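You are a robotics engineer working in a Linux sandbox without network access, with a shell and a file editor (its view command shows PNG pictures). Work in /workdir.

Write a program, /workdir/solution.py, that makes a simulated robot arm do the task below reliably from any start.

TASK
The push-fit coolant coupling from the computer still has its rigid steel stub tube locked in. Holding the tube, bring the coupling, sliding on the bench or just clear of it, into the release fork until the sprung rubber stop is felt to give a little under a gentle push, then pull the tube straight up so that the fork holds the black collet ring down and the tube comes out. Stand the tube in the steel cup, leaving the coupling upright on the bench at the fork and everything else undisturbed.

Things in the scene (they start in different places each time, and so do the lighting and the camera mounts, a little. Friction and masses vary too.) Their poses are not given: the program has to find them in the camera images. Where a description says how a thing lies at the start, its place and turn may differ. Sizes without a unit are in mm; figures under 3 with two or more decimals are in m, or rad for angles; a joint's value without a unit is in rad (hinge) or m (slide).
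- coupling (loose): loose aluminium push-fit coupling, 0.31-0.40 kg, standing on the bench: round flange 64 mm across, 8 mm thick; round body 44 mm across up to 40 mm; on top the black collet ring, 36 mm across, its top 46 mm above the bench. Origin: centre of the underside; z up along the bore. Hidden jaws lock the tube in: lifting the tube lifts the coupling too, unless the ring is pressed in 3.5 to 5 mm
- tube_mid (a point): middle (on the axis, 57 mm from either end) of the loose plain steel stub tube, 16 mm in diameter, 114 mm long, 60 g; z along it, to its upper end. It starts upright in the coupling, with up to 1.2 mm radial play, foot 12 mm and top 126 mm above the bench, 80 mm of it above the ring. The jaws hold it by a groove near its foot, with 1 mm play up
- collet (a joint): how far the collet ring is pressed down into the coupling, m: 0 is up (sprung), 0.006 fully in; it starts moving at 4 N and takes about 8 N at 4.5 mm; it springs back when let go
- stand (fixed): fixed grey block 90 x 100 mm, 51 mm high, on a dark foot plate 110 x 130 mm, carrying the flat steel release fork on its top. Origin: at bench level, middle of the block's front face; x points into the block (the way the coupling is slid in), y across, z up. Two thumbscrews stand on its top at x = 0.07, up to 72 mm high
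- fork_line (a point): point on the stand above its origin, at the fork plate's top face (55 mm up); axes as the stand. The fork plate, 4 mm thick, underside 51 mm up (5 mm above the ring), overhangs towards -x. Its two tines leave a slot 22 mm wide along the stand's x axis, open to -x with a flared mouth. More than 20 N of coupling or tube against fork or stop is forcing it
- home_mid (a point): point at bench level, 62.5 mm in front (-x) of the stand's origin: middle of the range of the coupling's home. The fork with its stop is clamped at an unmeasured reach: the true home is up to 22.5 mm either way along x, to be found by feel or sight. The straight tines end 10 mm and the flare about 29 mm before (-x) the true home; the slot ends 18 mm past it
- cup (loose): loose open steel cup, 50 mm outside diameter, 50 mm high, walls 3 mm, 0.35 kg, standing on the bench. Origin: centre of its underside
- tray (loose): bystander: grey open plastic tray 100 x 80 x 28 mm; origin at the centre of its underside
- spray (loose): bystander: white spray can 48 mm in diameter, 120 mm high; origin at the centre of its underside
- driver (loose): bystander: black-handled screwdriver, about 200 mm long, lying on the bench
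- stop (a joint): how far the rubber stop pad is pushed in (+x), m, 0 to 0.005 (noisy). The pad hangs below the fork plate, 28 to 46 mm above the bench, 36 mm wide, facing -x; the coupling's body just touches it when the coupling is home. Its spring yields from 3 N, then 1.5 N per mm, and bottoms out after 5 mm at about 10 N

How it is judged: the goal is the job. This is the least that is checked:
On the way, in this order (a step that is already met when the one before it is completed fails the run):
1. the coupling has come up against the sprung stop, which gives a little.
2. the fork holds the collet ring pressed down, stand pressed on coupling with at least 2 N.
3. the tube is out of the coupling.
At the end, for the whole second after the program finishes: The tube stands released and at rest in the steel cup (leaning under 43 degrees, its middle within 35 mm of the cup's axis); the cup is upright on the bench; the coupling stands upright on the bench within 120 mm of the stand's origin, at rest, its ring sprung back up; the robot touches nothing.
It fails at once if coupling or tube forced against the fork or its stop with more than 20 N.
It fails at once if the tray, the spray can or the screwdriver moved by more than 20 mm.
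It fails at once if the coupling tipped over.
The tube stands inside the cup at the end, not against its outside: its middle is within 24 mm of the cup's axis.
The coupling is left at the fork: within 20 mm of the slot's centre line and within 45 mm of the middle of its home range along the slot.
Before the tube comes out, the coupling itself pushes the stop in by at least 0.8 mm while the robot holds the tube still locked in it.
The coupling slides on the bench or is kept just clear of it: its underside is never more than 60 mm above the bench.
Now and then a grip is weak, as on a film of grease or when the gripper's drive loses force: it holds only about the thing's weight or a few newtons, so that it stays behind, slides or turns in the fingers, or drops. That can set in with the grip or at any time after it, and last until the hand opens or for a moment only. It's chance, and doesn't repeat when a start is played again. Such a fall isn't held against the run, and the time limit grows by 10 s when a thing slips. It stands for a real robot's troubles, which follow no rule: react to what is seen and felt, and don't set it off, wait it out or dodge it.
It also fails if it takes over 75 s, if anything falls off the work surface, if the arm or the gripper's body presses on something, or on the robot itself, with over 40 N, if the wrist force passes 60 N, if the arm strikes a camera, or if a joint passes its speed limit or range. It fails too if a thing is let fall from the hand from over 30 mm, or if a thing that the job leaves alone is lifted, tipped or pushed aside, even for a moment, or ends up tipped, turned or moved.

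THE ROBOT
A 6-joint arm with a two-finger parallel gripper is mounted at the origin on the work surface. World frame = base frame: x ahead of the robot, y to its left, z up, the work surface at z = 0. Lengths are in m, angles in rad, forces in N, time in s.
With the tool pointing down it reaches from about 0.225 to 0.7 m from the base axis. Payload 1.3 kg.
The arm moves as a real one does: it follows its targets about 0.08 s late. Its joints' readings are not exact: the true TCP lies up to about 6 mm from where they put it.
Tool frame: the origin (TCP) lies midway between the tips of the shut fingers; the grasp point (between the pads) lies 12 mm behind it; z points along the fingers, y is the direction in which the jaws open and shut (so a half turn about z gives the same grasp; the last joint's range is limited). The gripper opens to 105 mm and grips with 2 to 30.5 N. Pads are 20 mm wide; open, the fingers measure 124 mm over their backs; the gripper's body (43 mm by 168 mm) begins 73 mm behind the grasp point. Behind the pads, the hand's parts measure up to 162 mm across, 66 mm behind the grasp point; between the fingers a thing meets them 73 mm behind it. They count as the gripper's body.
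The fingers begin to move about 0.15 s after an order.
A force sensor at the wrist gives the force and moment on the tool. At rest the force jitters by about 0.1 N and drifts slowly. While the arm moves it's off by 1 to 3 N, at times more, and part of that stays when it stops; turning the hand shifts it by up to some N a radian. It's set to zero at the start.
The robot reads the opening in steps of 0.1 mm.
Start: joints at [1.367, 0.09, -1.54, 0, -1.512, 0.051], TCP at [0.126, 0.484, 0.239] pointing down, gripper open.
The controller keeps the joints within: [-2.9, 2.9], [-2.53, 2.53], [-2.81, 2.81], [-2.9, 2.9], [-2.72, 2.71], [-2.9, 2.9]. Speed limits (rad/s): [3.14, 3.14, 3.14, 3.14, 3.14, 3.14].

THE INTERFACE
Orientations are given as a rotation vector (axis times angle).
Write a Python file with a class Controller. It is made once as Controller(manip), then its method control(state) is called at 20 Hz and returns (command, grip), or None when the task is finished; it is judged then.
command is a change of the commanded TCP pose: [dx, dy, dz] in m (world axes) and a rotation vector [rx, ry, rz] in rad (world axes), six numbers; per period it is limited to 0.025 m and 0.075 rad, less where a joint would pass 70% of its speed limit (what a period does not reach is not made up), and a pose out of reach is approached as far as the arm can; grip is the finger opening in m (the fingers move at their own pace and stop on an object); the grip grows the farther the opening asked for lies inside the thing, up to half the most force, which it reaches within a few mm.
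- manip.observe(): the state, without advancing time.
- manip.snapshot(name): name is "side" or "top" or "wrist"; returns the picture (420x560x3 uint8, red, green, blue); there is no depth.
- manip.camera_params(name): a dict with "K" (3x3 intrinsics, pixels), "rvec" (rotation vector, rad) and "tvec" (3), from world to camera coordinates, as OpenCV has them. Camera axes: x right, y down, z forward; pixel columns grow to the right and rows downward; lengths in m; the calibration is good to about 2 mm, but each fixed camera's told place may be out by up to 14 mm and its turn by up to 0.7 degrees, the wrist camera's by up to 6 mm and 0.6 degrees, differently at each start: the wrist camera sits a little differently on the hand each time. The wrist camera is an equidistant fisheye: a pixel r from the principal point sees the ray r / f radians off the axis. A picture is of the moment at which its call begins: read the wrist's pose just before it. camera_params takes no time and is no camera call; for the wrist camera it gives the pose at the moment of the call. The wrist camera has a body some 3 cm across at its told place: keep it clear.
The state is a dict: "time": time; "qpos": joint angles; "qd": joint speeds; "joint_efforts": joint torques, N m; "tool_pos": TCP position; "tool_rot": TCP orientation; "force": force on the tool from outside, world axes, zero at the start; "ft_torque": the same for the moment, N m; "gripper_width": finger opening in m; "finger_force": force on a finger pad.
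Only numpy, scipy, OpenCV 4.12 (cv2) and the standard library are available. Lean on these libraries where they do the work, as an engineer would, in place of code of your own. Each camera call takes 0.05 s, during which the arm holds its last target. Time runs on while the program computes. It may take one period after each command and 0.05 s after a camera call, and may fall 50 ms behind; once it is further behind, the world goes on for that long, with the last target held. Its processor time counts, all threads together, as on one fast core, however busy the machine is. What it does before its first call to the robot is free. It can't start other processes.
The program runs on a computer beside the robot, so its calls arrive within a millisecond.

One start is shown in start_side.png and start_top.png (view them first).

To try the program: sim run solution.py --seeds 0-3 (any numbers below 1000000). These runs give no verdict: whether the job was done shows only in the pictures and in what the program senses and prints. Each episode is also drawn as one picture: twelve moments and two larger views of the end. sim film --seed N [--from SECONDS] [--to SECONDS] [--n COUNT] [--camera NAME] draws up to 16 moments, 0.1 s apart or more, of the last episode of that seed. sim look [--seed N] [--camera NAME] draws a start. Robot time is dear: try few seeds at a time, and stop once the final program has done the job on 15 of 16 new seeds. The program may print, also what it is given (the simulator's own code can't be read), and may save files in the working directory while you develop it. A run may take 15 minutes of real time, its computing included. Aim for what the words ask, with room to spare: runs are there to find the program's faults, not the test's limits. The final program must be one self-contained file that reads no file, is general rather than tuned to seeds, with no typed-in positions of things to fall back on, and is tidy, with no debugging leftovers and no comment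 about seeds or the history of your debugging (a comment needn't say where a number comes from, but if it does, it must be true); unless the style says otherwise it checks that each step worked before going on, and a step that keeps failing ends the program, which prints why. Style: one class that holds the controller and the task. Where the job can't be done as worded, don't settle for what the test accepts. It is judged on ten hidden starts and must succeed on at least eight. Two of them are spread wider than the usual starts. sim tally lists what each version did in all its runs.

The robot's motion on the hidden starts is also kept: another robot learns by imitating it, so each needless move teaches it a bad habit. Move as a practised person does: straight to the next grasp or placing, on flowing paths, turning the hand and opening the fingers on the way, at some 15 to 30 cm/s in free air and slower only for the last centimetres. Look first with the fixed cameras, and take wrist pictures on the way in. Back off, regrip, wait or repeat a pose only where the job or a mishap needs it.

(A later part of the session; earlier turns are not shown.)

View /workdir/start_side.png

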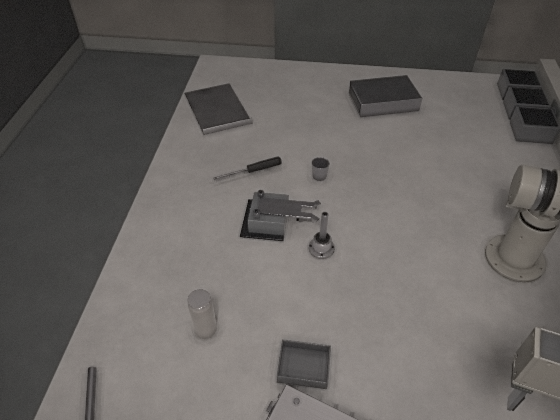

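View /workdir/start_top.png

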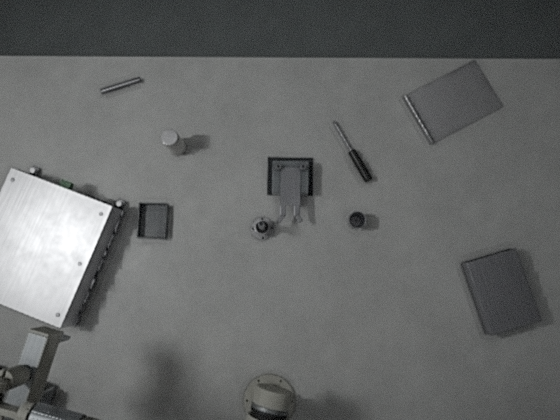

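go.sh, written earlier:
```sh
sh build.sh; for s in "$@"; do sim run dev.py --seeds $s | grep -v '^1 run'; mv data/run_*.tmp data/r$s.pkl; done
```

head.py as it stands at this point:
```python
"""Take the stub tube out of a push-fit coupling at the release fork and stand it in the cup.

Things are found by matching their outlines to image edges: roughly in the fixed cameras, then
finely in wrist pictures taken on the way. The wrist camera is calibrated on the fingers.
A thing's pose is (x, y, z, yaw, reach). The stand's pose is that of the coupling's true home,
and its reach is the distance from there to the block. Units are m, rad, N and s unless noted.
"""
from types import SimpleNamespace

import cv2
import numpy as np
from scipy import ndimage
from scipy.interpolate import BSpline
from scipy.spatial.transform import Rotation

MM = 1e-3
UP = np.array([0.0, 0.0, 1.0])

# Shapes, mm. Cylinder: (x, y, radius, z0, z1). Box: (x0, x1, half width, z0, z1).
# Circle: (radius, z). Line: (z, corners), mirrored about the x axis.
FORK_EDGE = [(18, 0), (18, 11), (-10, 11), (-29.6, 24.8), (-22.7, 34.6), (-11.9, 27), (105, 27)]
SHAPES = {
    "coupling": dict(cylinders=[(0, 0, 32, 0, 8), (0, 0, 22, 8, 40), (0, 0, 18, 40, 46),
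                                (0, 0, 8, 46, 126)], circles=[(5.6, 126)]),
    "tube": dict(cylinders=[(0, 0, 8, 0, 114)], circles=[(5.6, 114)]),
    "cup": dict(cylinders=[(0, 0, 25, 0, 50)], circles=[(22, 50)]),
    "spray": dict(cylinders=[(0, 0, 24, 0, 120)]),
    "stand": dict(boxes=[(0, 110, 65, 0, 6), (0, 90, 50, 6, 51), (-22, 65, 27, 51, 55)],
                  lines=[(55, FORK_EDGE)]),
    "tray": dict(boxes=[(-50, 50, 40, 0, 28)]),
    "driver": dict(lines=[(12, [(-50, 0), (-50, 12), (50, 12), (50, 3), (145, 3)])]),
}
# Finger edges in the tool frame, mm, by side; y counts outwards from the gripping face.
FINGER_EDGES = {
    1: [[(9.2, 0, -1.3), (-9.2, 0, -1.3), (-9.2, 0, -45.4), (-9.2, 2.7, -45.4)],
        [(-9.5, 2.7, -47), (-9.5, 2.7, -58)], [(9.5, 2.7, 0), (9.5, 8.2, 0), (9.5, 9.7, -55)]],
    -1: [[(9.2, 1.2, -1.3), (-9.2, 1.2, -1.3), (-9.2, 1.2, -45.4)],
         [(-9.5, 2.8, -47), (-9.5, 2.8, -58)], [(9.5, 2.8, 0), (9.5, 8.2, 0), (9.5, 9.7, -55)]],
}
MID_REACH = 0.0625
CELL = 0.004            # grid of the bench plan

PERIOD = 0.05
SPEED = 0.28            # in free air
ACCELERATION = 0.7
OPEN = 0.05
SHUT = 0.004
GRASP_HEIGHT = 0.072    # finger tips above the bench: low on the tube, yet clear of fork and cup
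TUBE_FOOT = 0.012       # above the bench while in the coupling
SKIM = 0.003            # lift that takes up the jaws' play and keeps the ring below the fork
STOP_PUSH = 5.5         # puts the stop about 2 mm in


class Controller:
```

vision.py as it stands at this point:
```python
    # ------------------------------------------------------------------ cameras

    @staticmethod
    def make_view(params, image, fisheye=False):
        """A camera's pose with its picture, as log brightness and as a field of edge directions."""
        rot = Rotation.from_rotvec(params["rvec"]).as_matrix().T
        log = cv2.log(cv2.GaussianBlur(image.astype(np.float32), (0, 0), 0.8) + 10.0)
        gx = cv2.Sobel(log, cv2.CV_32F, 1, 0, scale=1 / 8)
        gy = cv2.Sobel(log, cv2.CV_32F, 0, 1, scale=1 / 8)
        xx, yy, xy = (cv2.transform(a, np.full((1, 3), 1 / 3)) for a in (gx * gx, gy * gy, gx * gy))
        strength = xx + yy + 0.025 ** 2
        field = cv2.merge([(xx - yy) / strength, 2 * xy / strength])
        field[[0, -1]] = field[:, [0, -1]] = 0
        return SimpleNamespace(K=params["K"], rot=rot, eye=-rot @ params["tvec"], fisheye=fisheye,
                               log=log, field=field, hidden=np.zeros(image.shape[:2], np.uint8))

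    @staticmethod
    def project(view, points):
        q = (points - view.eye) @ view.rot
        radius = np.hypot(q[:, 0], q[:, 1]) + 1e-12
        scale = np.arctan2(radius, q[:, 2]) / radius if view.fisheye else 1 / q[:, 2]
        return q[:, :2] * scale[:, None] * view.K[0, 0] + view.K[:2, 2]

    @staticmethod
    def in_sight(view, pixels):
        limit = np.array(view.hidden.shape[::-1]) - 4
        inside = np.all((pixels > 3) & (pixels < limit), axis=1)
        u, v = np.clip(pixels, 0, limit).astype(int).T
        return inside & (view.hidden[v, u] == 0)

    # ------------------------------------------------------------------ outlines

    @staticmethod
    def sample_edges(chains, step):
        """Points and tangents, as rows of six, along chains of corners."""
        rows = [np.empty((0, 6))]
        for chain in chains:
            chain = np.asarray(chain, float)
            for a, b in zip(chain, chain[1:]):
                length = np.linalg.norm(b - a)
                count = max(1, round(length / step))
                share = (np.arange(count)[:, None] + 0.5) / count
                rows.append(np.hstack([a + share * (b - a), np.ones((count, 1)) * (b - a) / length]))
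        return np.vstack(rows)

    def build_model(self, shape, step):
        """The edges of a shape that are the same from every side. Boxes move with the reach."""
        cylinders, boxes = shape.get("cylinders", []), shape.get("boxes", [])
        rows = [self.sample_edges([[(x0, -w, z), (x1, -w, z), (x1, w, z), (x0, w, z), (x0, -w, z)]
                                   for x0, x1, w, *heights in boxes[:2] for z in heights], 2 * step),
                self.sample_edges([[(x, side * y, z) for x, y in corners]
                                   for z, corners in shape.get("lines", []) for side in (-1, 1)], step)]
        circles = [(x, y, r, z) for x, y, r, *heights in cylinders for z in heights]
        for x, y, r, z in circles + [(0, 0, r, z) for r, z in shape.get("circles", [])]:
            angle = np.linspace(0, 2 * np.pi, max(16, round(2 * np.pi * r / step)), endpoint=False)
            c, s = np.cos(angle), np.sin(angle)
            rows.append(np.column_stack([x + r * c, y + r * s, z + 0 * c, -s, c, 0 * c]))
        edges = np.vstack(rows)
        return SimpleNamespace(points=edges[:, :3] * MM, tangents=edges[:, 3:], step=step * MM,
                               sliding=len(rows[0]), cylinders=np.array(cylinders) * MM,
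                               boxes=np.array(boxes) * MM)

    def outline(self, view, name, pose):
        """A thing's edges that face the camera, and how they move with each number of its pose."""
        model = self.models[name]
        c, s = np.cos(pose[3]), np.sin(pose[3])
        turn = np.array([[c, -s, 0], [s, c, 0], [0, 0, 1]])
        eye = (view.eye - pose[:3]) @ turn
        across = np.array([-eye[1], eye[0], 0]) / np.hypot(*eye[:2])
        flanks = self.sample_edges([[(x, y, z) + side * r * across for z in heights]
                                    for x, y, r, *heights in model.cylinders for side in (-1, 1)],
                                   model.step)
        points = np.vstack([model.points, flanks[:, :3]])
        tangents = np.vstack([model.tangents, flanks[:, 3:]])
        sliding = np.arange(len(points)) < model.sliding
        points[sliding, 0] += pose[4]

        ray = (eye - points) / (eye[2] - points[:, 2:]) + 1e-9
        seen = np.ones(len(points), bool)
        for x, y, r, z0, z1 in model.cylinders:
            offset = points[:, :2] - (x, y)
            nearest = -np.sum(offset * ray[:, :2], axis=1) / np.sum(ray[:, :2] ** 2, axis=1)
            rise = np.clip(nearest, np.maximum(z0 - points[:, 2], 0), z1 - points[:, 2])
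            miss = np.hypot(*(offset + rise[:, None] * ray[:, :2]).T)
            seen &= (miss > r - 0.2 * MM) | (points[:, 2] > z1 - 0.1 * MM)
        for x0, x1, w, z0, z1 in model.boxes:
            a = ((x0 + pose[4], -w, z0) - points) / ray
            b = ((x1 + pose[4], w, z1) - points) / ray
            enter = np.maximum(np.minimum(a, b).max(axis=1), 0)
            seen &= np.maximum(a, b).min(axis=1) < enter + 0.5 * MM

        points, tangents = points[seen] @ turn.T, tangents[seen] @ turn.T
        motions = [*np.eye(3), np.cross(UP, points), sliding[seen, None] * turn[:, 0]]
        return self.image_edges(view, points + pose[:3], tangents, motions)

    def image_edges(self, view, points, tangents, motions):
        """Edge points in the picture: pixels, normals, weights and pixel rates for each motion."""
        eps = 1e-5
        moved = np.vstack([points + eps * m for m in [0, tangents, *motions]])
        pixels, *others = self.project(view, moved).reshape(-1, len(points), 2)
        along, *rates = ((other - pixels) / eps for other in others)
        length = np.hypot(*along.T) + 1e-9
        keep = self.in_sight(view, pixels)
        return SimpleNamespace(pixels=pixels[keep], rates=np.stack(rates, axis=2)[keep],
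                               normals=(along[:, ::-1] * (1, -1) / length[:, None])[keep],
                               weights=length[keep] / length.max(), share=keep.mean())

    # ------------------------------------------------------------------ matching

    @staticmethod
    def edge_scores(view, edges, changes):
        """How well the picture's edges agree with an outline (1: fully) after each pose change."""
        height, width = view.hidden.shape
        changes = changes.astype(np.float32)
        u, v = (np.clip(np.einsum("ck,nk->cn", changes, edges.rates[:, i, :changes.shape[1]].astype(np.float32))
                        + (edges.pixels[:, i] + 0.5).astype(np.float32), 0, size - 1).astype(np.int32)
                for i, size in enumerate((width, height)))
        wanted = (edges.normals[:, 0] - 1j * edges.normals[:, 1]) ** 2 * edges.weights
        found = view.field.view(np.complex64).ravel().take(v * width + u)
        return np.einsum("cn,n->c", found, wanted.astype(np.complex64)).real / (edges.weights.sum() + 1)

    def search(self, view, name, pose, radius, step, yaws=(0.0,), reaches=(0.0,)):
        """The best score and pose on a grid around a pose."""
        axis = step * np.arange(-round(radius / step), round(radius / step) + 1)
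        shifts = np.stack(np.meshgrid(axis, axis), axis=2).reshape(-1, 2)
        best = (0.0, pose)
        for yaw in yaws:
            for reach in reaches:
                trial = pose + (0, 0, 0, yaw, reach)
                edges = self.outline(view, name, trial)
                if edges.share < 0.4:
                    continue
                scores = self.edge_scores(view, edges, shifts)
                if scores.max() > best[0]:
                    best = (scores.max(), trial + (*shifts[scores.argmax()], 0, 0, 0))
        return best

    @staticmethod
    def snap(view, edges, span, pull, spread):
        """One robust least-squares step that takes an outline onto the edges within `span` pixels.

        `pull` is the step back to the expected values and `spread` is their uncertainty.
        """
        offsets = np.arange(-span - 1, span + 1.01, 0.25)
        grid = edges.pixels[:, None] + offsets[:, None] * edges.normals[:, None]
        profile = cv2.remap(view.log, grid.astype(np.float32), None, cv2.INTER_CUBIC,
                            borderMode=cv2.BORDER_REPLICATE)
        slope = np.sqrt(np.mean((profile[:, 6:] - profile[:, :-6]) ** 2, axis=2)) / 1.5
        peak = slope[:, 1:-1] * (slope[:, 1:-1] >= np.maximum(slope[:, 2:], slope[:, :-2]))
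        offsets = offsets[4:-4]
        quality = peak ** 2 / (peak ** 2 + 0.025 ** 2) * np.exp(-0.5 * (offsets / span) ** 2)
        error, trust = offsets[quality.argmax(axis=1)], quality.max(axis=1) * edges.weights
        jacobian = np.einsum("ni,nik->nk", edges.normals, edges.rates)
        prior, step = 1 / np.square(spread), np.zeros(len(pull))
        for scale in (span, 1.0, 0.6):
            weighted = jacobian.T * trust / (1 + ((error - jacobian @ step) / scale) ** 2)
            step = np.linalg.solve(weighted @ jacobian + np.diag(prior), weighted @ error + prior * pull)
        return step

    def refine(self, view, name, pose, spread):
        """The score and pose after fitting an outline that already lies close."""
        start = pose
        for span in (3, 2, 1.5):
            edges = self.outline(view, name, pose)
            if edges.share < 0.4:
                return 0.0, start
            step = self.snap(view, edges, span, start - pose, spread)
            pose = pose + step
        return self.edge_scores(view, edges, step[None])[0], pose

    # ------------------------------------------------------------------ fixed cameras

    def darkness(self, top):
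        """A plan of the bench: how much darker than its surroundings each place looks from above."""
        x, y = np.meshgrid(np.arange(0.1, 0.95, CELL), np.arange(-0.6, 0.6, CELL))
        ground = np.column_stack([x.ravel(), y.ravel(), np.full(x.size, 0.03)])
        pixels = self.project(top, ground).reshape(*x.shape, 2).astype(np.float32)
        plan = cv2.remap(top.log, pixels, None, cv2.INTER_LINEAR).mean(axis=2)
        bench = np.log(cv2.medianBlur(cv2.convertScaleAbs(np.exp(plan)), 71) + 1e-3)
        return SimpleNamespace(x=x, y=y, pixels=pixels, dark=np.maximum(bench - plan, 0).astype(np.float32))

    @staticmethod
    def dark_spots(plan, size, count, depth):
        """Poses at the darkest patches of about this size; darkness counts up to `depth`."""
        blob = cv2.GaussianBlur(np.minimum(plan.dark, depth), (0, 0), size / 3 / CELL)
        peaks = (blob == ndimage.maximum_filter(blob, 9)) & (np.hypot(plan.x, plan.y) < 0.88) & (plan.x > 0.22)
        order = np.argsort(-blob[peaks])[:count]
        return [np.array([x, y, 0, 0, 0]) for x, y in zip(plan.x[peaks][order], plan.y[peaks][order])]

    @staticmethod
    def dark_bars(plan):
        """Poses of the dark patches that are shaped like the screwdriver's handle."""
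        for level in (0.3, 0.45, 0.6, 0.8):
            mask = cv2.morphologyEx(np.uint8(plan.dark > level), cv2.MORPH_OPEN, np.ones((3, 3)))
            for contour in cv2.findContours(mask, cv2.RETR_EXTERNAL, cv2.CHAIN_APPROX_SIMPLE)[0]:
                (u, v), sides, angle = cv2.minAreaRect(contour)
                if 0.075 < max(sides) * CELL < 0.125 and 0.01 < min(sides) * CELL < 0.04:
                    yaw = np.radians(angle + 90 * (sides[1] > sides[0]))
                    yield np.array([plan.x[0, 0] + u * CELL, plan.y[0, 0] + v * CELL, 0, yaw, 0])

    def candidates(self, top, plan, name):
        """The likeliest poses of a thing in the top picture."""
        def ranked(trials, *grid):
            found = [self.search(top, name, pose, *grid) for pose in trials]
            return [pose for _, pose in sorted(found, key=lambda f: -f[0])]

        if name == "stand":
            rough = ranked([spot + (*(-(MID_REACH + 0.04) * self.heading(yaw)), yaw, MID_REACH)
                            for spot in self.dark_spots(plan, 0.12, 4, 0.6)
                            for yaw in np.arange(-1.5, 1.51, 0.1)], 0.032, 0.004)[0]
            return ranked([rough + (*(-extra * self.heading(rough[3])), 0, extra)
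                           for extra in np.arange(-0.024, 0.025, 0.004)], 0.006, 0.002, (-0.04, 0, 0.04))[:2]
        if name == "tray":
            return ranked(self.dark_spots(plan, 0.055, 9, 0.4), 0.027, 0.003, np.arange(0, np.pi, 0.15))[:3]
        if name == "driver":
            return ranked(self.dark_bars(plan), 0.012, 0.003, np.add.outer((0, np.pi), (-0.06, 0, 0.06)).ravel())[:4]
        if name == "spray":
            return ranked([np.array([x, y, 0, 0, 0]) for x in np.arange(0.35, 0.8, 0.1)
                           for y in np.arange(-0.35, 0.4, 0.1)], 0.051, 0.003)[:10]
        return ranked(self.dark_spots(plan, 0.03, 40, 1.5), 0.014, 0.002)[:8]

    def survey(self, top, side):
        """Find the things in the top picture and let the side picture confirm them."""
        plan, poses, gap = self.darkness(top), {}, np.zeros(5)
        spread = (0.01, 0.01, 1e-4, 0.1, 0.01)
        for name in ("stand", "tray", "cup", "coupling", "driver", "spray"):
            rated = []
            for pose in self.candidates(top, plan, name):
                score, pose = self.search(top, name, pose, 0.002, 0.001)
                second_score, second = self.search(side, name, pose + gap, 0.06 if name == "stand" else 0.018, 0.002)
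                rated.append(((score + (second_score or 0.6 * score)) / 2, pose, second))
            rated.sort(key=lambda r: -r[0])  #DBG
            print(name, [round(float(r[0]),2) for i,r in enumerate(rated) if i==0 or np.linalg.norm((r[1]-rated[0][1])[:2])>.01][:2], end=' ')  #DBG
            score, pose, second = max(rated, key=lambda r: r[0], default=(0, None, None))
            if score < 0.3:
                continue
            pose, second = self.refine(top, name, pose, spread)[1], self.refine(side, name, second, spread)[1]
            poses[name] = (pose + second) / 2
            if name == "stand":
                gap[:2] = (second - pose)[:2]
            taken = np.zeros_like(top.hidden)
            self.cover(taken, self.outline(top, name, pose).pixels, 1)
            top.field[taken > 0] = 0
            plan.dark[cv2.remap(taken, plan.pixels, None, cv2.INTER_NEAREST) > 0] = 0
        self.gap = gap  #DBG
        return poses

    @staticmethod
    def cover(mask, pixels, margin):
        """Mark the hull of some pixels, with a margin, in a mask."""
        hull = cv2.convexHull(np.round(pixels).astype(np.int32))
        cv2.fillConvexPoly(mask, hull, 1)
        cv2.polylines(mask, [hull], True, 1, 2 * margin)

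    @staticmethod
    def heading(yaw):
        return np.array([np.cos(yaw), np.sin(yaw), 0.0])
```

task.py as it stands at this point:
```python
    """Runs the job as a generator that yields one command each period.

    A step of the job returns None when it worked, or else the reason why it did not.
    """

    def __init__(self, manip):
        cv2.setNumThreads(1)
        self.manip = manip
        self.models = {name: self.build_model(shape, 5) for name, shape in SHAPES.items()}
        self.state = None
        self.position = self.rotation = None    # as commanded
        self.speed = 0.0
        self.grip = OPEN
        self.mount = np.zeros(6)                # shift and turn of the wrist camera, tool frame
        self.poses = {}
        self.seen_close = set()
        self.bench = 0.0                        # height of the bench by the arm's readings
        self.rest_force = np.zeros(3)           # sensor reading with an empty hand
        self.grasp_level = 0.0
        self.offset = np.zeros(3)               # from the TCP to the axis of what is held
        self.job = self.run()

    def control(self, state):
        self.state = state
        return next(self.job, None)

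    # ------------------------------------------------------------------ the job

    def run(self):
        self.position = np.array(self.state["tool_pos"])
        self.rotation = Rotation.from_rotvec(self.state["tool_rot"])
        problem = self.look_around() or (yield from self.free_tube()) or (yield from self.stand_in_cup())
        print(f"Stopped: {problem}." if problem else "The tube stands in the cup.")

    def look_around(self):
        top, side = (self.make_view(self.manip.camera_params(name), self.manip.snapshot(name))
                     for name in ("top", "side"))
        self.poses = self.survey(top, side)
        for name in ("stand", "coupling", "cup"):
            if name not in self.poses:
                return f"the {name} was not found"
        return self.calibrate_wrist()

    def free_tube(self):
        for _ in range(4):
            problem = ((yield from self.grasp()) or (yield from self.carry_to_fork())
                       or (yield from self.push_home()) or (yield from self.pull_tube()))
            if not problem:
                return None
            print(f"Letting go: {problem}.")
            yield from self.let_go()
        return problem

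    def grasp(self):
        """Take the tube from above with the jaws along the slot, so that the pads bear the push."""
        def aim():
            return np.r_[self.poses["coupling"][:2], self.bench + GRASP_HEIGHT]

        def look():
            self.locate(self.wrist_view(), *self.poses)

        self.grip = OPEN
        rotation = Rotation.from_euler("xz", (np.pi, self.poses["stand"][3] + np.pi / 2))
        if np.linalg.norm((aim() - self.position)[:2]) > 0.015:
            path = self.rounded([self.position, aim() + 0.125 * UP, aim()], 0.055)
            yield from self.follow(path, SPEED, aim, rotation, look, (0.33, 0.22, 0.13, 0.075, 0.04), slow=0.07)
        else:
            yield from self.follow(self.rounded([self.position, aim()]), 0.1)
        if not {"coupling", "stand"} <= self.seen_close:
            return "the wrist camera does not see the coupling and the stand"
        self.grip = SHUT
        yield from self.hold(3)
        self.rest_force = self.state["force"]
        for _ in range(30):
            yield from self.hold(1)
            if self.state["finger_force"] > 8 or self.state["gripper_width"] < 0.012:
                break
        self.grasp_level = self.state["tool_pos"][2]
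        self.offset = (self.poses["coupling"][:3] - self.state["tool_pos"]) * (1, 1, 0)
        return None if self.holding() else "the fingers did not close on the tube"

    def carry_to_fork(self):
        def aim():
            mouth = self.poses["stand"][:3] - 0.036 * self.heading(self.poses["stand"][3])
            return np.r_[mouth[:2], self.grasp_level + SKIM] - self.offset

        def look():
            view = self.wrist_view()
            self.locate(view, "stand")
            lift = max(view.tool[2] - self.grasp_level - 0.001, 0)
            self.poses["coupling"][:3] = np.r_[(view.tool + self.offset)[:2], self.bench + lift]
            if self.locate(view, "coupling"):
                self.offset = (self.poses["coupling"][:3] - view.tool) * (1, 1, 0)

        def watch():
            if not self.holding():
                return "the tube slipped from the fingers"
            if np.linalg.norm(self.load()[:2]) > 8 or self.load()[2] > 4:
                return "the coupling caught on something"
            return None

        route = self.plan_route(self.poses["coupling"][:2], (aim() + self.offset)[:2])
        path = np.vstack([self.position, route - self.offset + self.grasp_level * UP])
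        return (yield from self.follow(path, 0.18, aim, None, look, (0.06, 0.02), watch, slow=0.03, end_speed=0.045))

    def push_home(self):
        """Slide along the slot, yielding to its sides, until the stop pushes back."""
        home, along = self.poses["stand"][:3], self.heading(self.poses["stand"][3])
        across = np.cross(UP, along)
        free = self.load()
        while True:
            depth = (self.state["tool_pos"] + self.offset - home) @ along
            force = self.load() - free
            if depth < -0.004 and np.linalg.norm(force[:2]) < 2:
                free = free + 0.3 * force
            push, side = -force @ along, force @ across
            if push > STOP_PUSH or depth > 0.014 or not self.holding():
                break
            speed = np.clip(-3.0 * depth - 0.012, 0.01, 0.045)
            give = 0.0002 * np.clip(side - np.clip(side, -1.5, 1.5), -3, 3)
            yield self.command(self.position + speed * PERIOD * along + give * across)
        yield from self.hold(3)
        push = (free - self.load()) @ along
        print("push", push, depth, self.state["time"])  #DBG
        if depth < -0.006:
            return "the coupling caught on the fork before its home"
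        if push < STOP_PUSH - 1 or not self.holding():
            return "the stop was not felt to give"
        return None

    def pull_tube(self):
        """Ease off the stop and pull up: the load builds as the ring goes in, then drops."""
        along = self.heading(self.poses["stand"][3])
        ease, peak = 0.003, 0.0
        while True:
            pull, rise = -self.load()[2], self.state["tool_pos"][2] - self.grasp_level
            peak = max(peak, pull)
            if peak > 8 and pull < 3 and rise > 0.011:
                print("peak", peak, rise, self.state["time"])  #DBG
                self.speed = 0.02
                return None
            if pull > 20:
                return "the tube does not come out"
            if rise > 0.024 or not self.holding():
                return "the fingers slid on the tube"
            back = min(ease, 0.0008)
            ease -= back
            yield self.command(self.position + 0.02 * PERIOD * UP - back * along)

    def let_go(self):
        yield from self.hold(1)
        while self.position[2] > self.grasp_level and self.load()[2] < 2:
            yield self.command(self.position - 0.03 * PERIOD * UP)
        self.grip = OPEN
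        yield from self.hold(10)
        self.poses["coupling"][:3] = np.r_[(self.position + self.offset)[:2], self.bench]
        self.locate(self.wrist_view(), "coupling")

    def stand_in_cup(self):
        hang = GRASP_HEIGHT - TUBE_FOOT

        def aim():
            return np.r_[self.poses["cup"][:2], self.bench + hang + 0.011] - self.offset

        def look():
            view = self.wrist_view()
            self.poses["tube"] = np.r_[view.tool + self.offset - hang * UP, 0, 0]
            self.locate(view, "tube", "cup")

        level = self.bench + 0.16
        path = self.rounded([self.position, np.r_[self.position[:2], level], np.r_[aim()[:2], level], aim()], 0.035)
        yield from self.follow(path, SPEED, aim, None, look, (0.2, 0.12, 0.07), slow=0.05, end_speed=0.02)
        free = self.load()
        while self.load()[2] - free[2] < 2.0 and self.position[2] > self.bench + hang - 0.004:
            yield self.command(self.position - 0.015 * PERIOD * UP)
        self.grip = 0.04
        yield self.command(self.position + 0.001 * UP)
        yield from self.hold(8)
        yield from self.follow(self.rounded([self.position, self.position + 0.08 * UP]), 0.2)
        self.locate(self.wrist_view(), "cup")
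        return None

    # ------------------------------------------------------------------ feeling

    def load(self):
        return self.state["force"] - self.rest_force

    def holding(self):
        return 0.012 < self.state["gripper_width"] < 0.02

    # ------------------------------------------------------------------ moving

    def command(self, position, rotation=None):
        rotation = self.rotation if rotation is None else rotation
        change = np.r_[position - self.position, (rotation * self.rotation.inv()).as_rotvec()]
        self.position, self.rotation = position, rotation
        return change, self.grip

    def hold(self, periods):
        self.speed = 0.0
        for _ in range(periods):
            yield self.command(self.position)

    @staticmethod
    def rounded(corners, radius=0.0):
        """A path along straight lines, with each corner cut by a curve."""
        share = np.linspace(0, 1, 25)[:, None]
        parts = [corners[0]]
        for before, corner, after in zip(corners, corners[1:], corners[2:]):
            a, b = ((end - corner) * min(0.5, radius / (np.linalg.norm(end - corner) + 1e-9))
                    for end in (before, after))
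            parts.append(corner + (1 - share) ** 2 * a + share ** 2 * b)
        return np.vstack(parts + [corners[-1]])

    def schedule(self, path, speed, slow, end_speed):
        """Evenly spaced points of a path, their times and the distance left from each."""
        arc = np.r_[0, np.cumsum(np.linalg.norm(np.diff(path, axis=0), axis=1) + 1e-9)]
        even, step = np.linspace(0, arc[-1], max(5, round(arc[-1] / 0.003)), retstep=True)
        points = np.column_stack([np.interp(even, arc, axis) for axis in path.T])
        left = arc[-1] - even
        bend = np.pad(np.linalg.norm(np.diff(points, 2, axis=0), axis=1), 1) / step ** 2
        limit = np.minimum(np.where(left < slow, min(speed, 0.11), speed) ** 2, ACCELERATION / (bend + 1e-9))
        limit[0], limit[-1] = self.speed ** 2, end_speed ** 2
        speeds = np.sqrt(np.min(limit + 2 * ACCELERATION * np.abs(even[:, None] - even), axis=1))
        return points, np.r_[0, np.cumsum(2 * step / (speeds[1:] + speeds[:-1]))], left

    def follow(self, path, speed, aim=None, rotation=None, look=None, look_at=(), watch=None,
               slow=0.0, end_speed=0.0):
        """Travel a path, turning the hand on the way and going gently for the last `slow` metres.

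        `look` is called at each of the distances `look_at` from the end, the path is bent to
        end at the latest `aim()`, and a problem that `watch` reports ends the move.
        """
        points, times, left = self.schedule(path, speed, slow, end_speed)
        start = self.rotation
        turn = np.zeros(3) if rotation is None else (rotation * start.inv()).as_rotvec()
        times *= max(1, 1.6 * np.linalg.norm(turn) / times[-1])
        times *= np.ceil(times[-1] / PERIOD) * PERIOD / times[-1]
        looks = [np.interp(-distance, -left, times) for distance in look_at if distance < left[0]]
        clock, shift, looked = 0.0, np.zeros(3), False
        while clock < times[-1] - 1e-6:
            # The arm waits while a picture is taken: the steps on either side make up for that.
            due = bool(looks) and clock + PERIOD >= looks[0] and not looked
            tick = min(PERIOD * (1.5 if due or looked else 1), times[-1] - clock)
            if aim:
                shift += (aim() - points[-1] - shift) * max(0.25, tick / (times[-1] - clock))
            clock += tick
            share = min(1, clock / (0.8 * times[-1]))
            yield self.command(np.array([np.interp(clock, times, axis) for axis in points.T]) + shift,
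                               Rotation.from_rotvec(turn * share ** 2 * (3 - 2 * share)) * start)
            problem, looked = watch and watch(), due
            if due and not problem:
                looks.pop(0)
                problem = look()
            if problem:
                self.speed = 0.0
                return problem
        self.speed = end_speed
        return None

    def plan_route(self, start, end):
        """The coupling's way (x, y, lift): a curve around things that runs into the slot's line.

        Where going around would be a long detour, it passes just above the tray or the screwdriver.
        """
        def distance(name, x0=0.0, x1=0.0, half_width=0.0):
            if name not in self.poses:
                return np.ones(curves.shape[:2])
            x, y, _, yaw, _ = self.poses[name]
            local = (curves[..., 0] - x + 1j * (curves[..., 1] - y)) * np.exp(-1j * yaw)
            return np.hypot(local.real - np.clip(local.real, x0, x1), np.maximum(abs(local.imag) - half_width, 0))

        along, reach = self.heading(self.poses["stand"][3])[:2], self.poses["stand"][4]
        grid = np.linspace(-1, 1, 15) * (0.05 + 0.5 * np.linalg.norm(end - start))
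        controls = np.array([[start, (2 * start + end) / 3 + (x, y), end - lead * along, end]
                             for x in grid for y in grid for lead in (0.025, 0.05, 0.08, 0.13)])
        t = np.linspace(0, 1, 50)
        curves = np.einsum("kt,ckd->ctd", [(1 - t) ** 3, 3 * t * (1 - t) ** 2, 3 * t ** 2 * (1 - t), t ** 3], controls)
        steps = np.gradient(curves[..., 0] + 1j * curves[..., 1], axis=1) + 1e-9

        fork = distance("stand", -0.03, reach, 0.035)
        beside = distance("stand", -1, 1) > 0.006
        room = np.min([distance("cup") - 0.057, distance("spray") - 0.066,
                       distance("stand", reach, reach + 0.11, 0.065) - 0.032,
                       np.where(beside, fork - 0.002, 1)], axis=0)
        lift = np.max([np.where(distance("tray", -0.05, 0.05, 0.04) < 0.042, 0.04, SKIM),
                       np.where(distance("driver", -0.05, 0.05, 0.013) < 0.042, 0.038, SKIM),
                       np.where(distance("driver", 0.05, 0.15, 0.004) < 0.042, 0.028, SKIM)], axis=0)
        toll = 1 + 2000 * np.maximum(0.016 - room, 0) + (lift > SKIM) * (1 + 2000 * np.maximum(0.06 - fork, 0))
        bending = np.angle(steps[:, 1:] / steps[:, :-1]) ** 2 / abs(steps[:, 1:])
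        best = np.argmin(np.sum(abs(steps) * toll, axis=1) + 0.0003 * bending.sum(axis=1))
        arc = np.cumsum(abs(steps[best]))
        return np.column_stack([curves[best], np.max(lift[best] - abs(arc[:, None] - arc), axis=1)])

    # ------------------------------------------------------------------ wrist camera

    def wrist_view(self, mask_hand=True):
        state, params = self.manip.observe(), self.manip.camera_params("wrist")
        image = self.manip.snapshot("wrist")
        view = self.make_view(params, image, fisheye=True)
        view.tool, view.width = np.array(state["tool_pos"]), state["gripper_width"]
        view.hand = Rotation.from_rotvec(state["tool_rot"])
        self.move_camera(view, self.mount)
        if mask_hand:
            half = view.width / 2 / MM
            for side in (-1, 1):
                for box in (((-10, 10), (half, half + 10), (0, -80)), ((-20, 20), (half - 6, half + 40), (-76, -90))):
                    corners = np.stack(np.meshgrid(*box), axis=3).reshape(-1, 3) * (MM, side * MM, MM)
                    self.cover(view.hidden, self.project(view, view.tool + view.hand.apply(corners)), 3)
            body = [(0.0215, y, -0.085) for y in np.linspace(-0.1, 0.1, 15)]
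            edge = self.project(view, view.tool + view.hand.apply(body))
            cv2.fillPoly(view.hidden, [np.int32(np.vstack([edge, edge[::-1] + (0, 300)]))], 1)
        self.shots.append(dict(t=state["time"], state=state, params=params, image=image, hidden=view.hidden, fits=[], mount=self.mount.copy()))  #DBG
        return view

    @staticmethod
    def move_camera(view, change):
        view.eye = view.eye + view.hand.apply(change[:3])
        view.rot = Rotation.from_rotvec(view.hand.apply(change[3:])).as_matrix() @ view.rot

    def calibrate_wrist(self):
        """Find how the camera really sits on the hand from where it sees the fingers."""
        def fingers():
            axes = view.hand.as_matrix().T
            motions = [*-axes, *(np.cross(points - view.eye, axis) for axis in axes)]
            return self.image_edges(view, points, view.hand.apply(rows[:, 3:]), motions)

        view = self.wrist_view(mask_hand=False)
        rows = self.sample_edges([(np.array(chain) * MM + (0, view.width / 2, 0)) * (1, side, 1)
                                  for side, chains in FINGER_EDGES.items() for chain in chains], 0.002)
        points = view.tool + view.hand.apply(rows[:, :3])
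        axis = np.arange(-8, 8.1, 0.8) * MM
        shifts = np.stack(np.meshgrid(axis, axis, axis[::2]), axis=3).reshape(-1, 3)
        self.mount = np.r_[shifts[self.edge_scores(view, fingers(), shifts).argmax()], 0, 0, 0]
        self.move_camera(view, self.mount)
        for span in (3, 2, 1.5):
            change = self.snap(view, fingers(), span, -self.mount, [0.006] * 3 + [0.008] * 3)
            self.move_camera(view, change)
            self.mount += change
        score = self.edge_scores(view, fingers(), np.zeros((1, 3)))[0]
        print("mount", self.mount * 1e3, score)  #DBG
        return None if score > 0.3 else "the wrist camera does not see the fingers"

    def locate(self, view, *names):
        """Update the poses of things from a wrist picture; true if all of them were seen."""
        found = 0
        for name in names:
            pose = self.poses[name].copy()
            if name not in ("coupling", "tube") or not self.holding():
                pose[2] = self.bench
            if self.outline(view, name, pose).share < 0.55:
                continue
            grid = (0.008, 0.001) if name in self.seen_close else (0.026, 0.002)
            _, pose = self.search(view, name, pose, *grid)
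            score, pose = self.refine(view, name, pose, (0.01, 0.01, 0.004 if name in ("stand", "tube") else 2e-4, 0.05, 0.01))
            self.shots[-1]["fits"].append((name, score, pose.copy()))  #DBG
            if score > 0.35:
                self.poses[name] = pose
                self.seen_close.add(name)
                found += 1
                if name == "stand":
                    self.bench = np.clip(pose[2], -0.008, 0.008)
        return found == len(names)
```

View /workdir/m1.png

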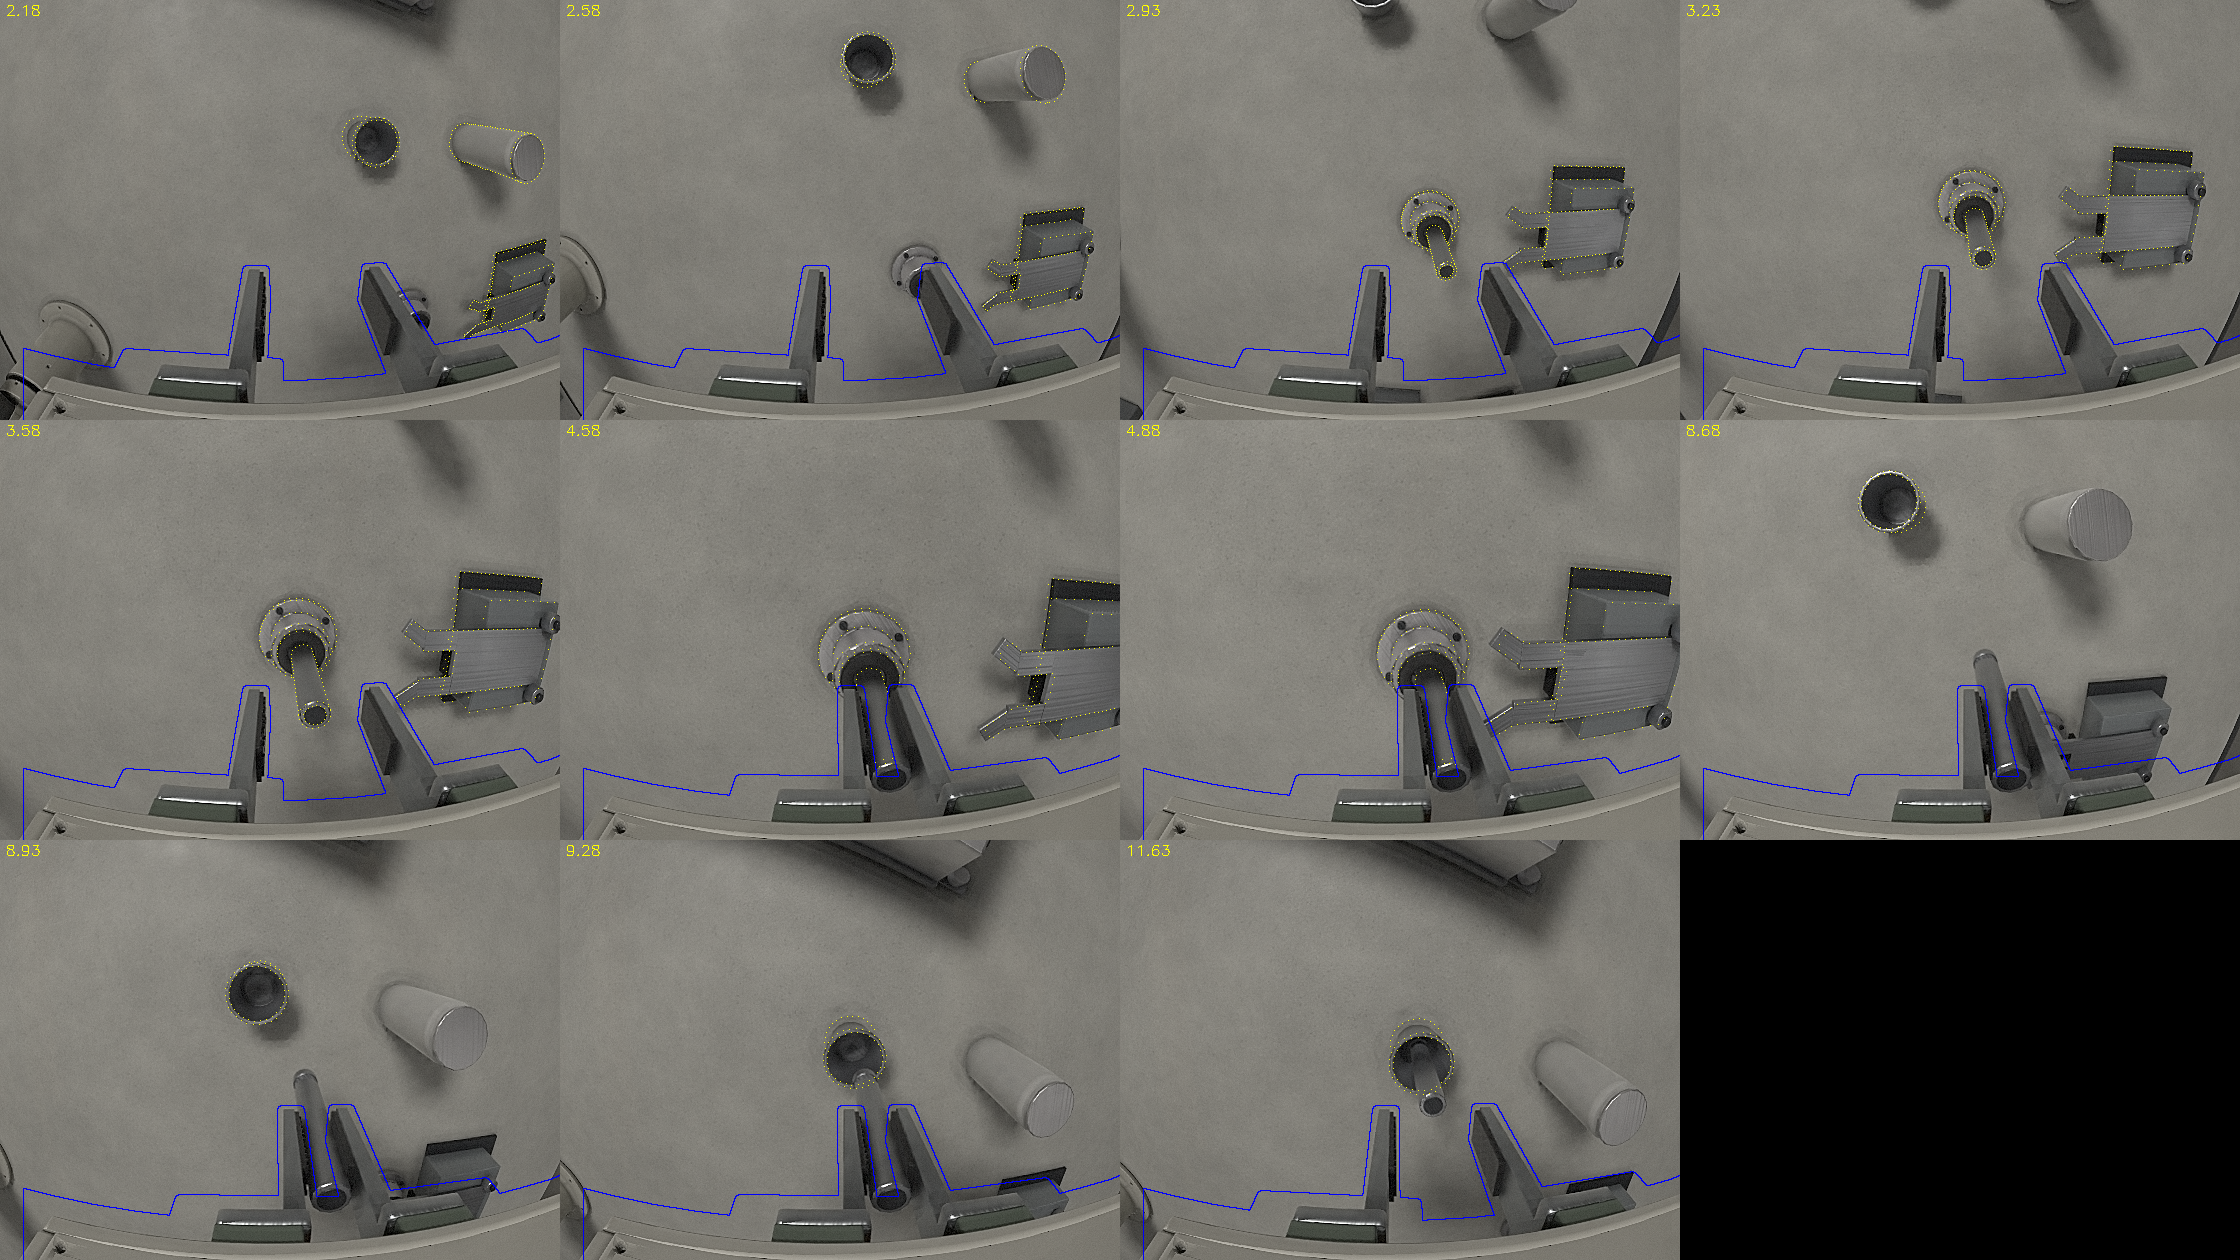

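```bash
cd /workdir; cat > ed.py <<'E'
def sub(fn,*pairs):
    s=open(fn).read()
    for a,b in zip(pairs[::2],pairs[1::2]):
        if isinstance(a,tuple):
            i=s.index(a[0]);j=s.index(a[1],i);s=s[:i]+b+s[j:]
        else:
            assert s.count(a)==1,(a,s.count(a));s=s.replace(a,b)
    open(fn,'w').write(s)
E
python3 - <<'E'
from ed import sub
sub('head.py','\n    "tube": dict(cylinders=[(0, 0, 8, 0, 114)], circles=[(5.6, 114)]),','',
"MID_REACH = 0.0625\n","MID_REACH = 0.0625\nTUBE_RADIUS, TUBE_HALF = 0.008, 0.057\n",
"and its reach is the distance from there to the block. Units are m, rad, N and s unless noted.","and its reach is the distance from there to the block. The tube's pose is that of its middle, with\nits lean towards the yaw in place of the reach. Units are m, rad, N and s unless noted.")
sub('vision.py','''        model = self.models[name]
''','''        if name == "tube":
            return self.tube_outline(view, pose)
        model = self.models[name]
''',
'''    def image_edges(''','''    def tube_axis(self, pose):
        return np.cos(pose[4]) * UP + np.sin(pose[4]) * self.heading(pose[3])

    def tube_outline(self, view, pose):
        """The silhouette of the loose tube: its two flanks and the outer half of each end."""
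        axis = self.tube_axis(pose)
        across = np.cross(axis, view.eye - pose[:3])
        across /= np.linalg.norm(across)
        facing = np.cross(across, axis)
        shaft = np.linspace(-0.95, 0.95, 20)[:, None] * TUBE_HALF * axis
        points = [shaft + side * TUBE_RADIUS * across for side in (-1, 1)]
        tangents = [np.tile(axis, (40, 1))]
        angle = np.linspace(0.3, np.pi - 0.3, 10)[:, None]
        for end in (-TUBE_HALF * axis, TUBE_HALF * axis):
            outward = -facing * np.sign((view.eye - pose[:3] - end) @ end)
            points.append(end + TUBE_RADIUS * (np.cos(angle) * across + np.sin(angle) * outward))
            tangents.append(np.cos(angle) * outward - np.sin(angle) * across)
        points = np.vstack(points)
        motions = [*np.eye(3), np.cross(UP, points), np.cross(self.heading(pose[3] + np.pi / 2), points)]
        return self.image_edges(view, points + pose[:3], np.vstack(tangents), motions)

    def image_edges(''',
("    def search(","    @staticmethod\n    def snap"),'''    def search(self, view, name, pose, radius, step, yaws=(0.0,)):
        """The best score and pose on a grid around a pose."""
        axis = step * np.arange(-round(radius / step), round(radius / step) + 1)
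        shifts = self.grid(axis, axis)
        best = (0.0, pose)
        for yaw in yaws:
            trial = pose + (0, 0, 0, yaw, 0)
            edges = self.outline(view, name, trial)
            if edges.share < 0.4:
                continue
            scores = self.edge_scores(view, edges, shifts)
            if scores.max() > best[0]:
                best = (scores.max(), trial + (*shifts[scores.argmax()], 0, 0, 0))
        return best

    def search_reach(self, view, pose):
        """The stand's pose with fork and block each slid along the slot to where it fits best."""
        slide = np.arange(-0.012, 0.0121, 0.0015)
        fork, block, aside, yaw = self.grid(slide, slide, (-MM, 0, MM), (-0.02, 0, 0.02)).T
        shifts = np.outer(fork, self.heading(pose[3])) + np.outer(aside, self.heading(pose[3] + np.pi / 2))
        changes = np.column_stack([shifts, yaw, block - fork])
        return pose + changes[self.edge_scores(view, self.outline(view, "stand", pose), changes).argmax()]

''',
'''    @staticmethod
    def heading''','''    @staticmethod
    def grid(*axes):
        return np.stack(np.meshgrid(*axes), axis=-1).reshape(-1, len(axes))

    @staticmethod
    def heading''')
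sub('task.py',"np.stack(np.meshgrid(*box), axis=3).reshape(-1, 3)","self.grid(*box)",
"np.stack(np.meshgrid(axis, axis, axis[::2]), axis=3).reshape(-1, 3)","self.grid(axis, axis, axis[::2])",
"((-20, 20), (half - 6, half + 40), (-76, -90))","((-12, 12), (half + 3, half + 38), (-74, -90))","(0.0215, y, -0.085)","(0.013, y, -0.085)",
'''pose, *grid)
''','''pose, *grid)
            if name == "stand":
                pose = self.search_reach(view, pose)
''',
'''            push, side = -force''','''            if -force @ along < 1:
                touch = self.state["tool_pos"]
            push, side = -force''',
"        free = self.load()\n        while True:","        free, touch = self.load(), self.state[\"tool_pos\"]\n        while True:",
'''            return "the stop was not felt to give"
''','''            return "the stop was not felt to give"
        self.pressed = np.clip((self.position - touch) @ along, 0.003, 0.008)
''',
"ease, peak = 0.003, 0.0","ease, peak = self.pressed + 0.001, 0.0","min(ease, 0.0008)","min(ease, 0.0015)",
"        self.grasp_level = 0.0\n","        self.grasp_level = 0.0                  # height of the TCP with the coupling on the bench\n        self.pressed = 0.0                      # travel past the first touch of the stop\n",
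'''            self.poses["tube"] = np.r_[view.tool + self.offset - hang * UP, 0, 0]
            self.locate(view, "tube", "cup")''','''            print(self.refine(view, "tube", np.r_[view.tool + self.offset + (TUBE_HALF - hang) * UP, self.poses["stand"][3] + np.pi / 2, 0], (.003,.003,.005,.001,.1)), view.tool)
            self.locate(view, "cup")''')
sub('vision.py',"            rated.sort(key=lambda r: -r[0])  #DBG\n","            rated.sort(key=lambda r: -r[0])  #DBG\n")
E
sh go.sh 1 2 7 31
```

```text
seed 1: ran (12.87 s, 0.42 s of it while the program computed)
  peaks (forces smoothed over 0.04 s; joint_speed as a share of its limit): {'wrist_N': 11.07, 'joint_speed': 0.31}
  printed:
    stand [0.75] tray [0.78, 0.43] cup [0.84, 0.53] coupling [0.62, 0.29] driver [0.82] spray [0.54, 0.32] mount [ 1.2889  2.5214  0.18   -2.8347  3.2703  1.1836] 0.8861004260767537
    push 6.370179165733401 0.0032287335245914208 7.075
    peak 10.809642797271806 0.011821222651145158 7.675
    (np.float64(0.5131427630823222), array([ 0.5411, -0.0738,  0.1561,  1.5757, -0.01  ])) [ 0.5411 -0.0689  0.1591]
    (np.float64(0.4444640627414327), array([ 0.5162, -0.1552,  0.1564,  1.5757, -0.0022])) [ 0.5163 -0.1505  0.1594]
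    (np.float64(0.4272312650885342), array([ 0.499 , -0.2107,  0.1439,  1.5757, -0.0092])) [ 0.499  -0.2062  0.1468]
    The tube stands in the cup.
seed 1 drawn, picture: /workdir/pics/film_23_1.png
seed 2: ran (14.0 s, 0.5 s of it while the program computed)
  peaks (forces smoothed over 0.04 s; joint_speed as a share of its limit): {'wrist_N': 11.18, 'joint_speed': 0.27}
  printed:
    stand [0.73] tray [0.84, 0.49] cup [0.84, 0.52] coupling [0.73, 0.21] driver [0.75, 0.33] spray [0.5, 0.26] mount [ 3.9073 -1.912  -0.7747  2.7947 -0.41   -3.5362] 0.8359065440769892
    push 6.28997521979208 0.003471272366810238 7.55
    peak 11.461274473007355 0.013489871604682693 8.15
    (np.float64(0.868842298240924), array([ 0.5214, -0.1274,  0.1549,  1.3584, -0.0037])) [ 0.5214 -0.1265  0.1584]
    (np.float64(0.7513001282378801), array([ 0.4804, -0.198 ,  0.1552,  1.3584, -0.0015])) [ 0.4804 -0.1971  0.1585]
    (np.float64(0.8332855575337226), array([ 0.452 , -0.2451,  0.1406,  1.3584, -0.0077])) [ 0.4519 -0.2443  0.1444]
    The tube stands in the cup.
seed 2 drawn, picture: /workdir/pics/film_24_2.png
seed 7: ran (14.82 s, 0.47 s of it while the program computed)
  peaks (forces smoothed over 0.04 s; joint_speed as a share of its limit): {'wrist_N': 10.28, 'joint_speed': 0.31}
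  printed:
    stand [0.65] tray [0.79, 0.45] cup [0.78, 0.45] coupling [0.62, 0.21] driver [0.81] spray [0.47, 0.33] mount [-0.9143  0.706   0.6605  1.1341  1.9608  2.9307] 0.8852069562242244
    Letting go: the wrist camera does not see the coupling and the stand.
    Letting go: the wrist camera does not see the coupling and the stand.
    Letting go: the wrist camera does not see the coupling and the stand.
    Letting go: the wrist camera does not see the coupling and the stand.
    Stopped: the wrist camera does not see the coupling and the stand.
seed 7 drawn, picture: /workdir/pics/film_25_7.png
seed 31: ran (14.41 s, 0.46 s of it while the program computed)
  peaks (forces smoothed over 0.04 s; joint_speed as a share of its limit): {'wrist_N': 9.5, 'joint_speed': 0.37}
  printed:
    stand [0.67] tray [0.8, 0.36] cup [0.67, 0.57] coupling [0.57, 0.19] driver [0.69] spray [0.5, 0.3] mount [-3.5399 -4.65    0.3706  6.626  -0.5767 -2.4981] 0.8905543906476068
    Letting go: the wrist camera does not see the coupling and the stand.
    Letting go: the wrist camera does not see the coupling and the stand.
    Letting go: the wrist camera does not see the coupling and the stand.
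    Letting go: the wrist camera does not see the coupling and the stand.
    Stopped: the wrist camera does not see the coupling and the stand.
seed 31 drawn, picture: /workdir/pics/film_26_31.png
```

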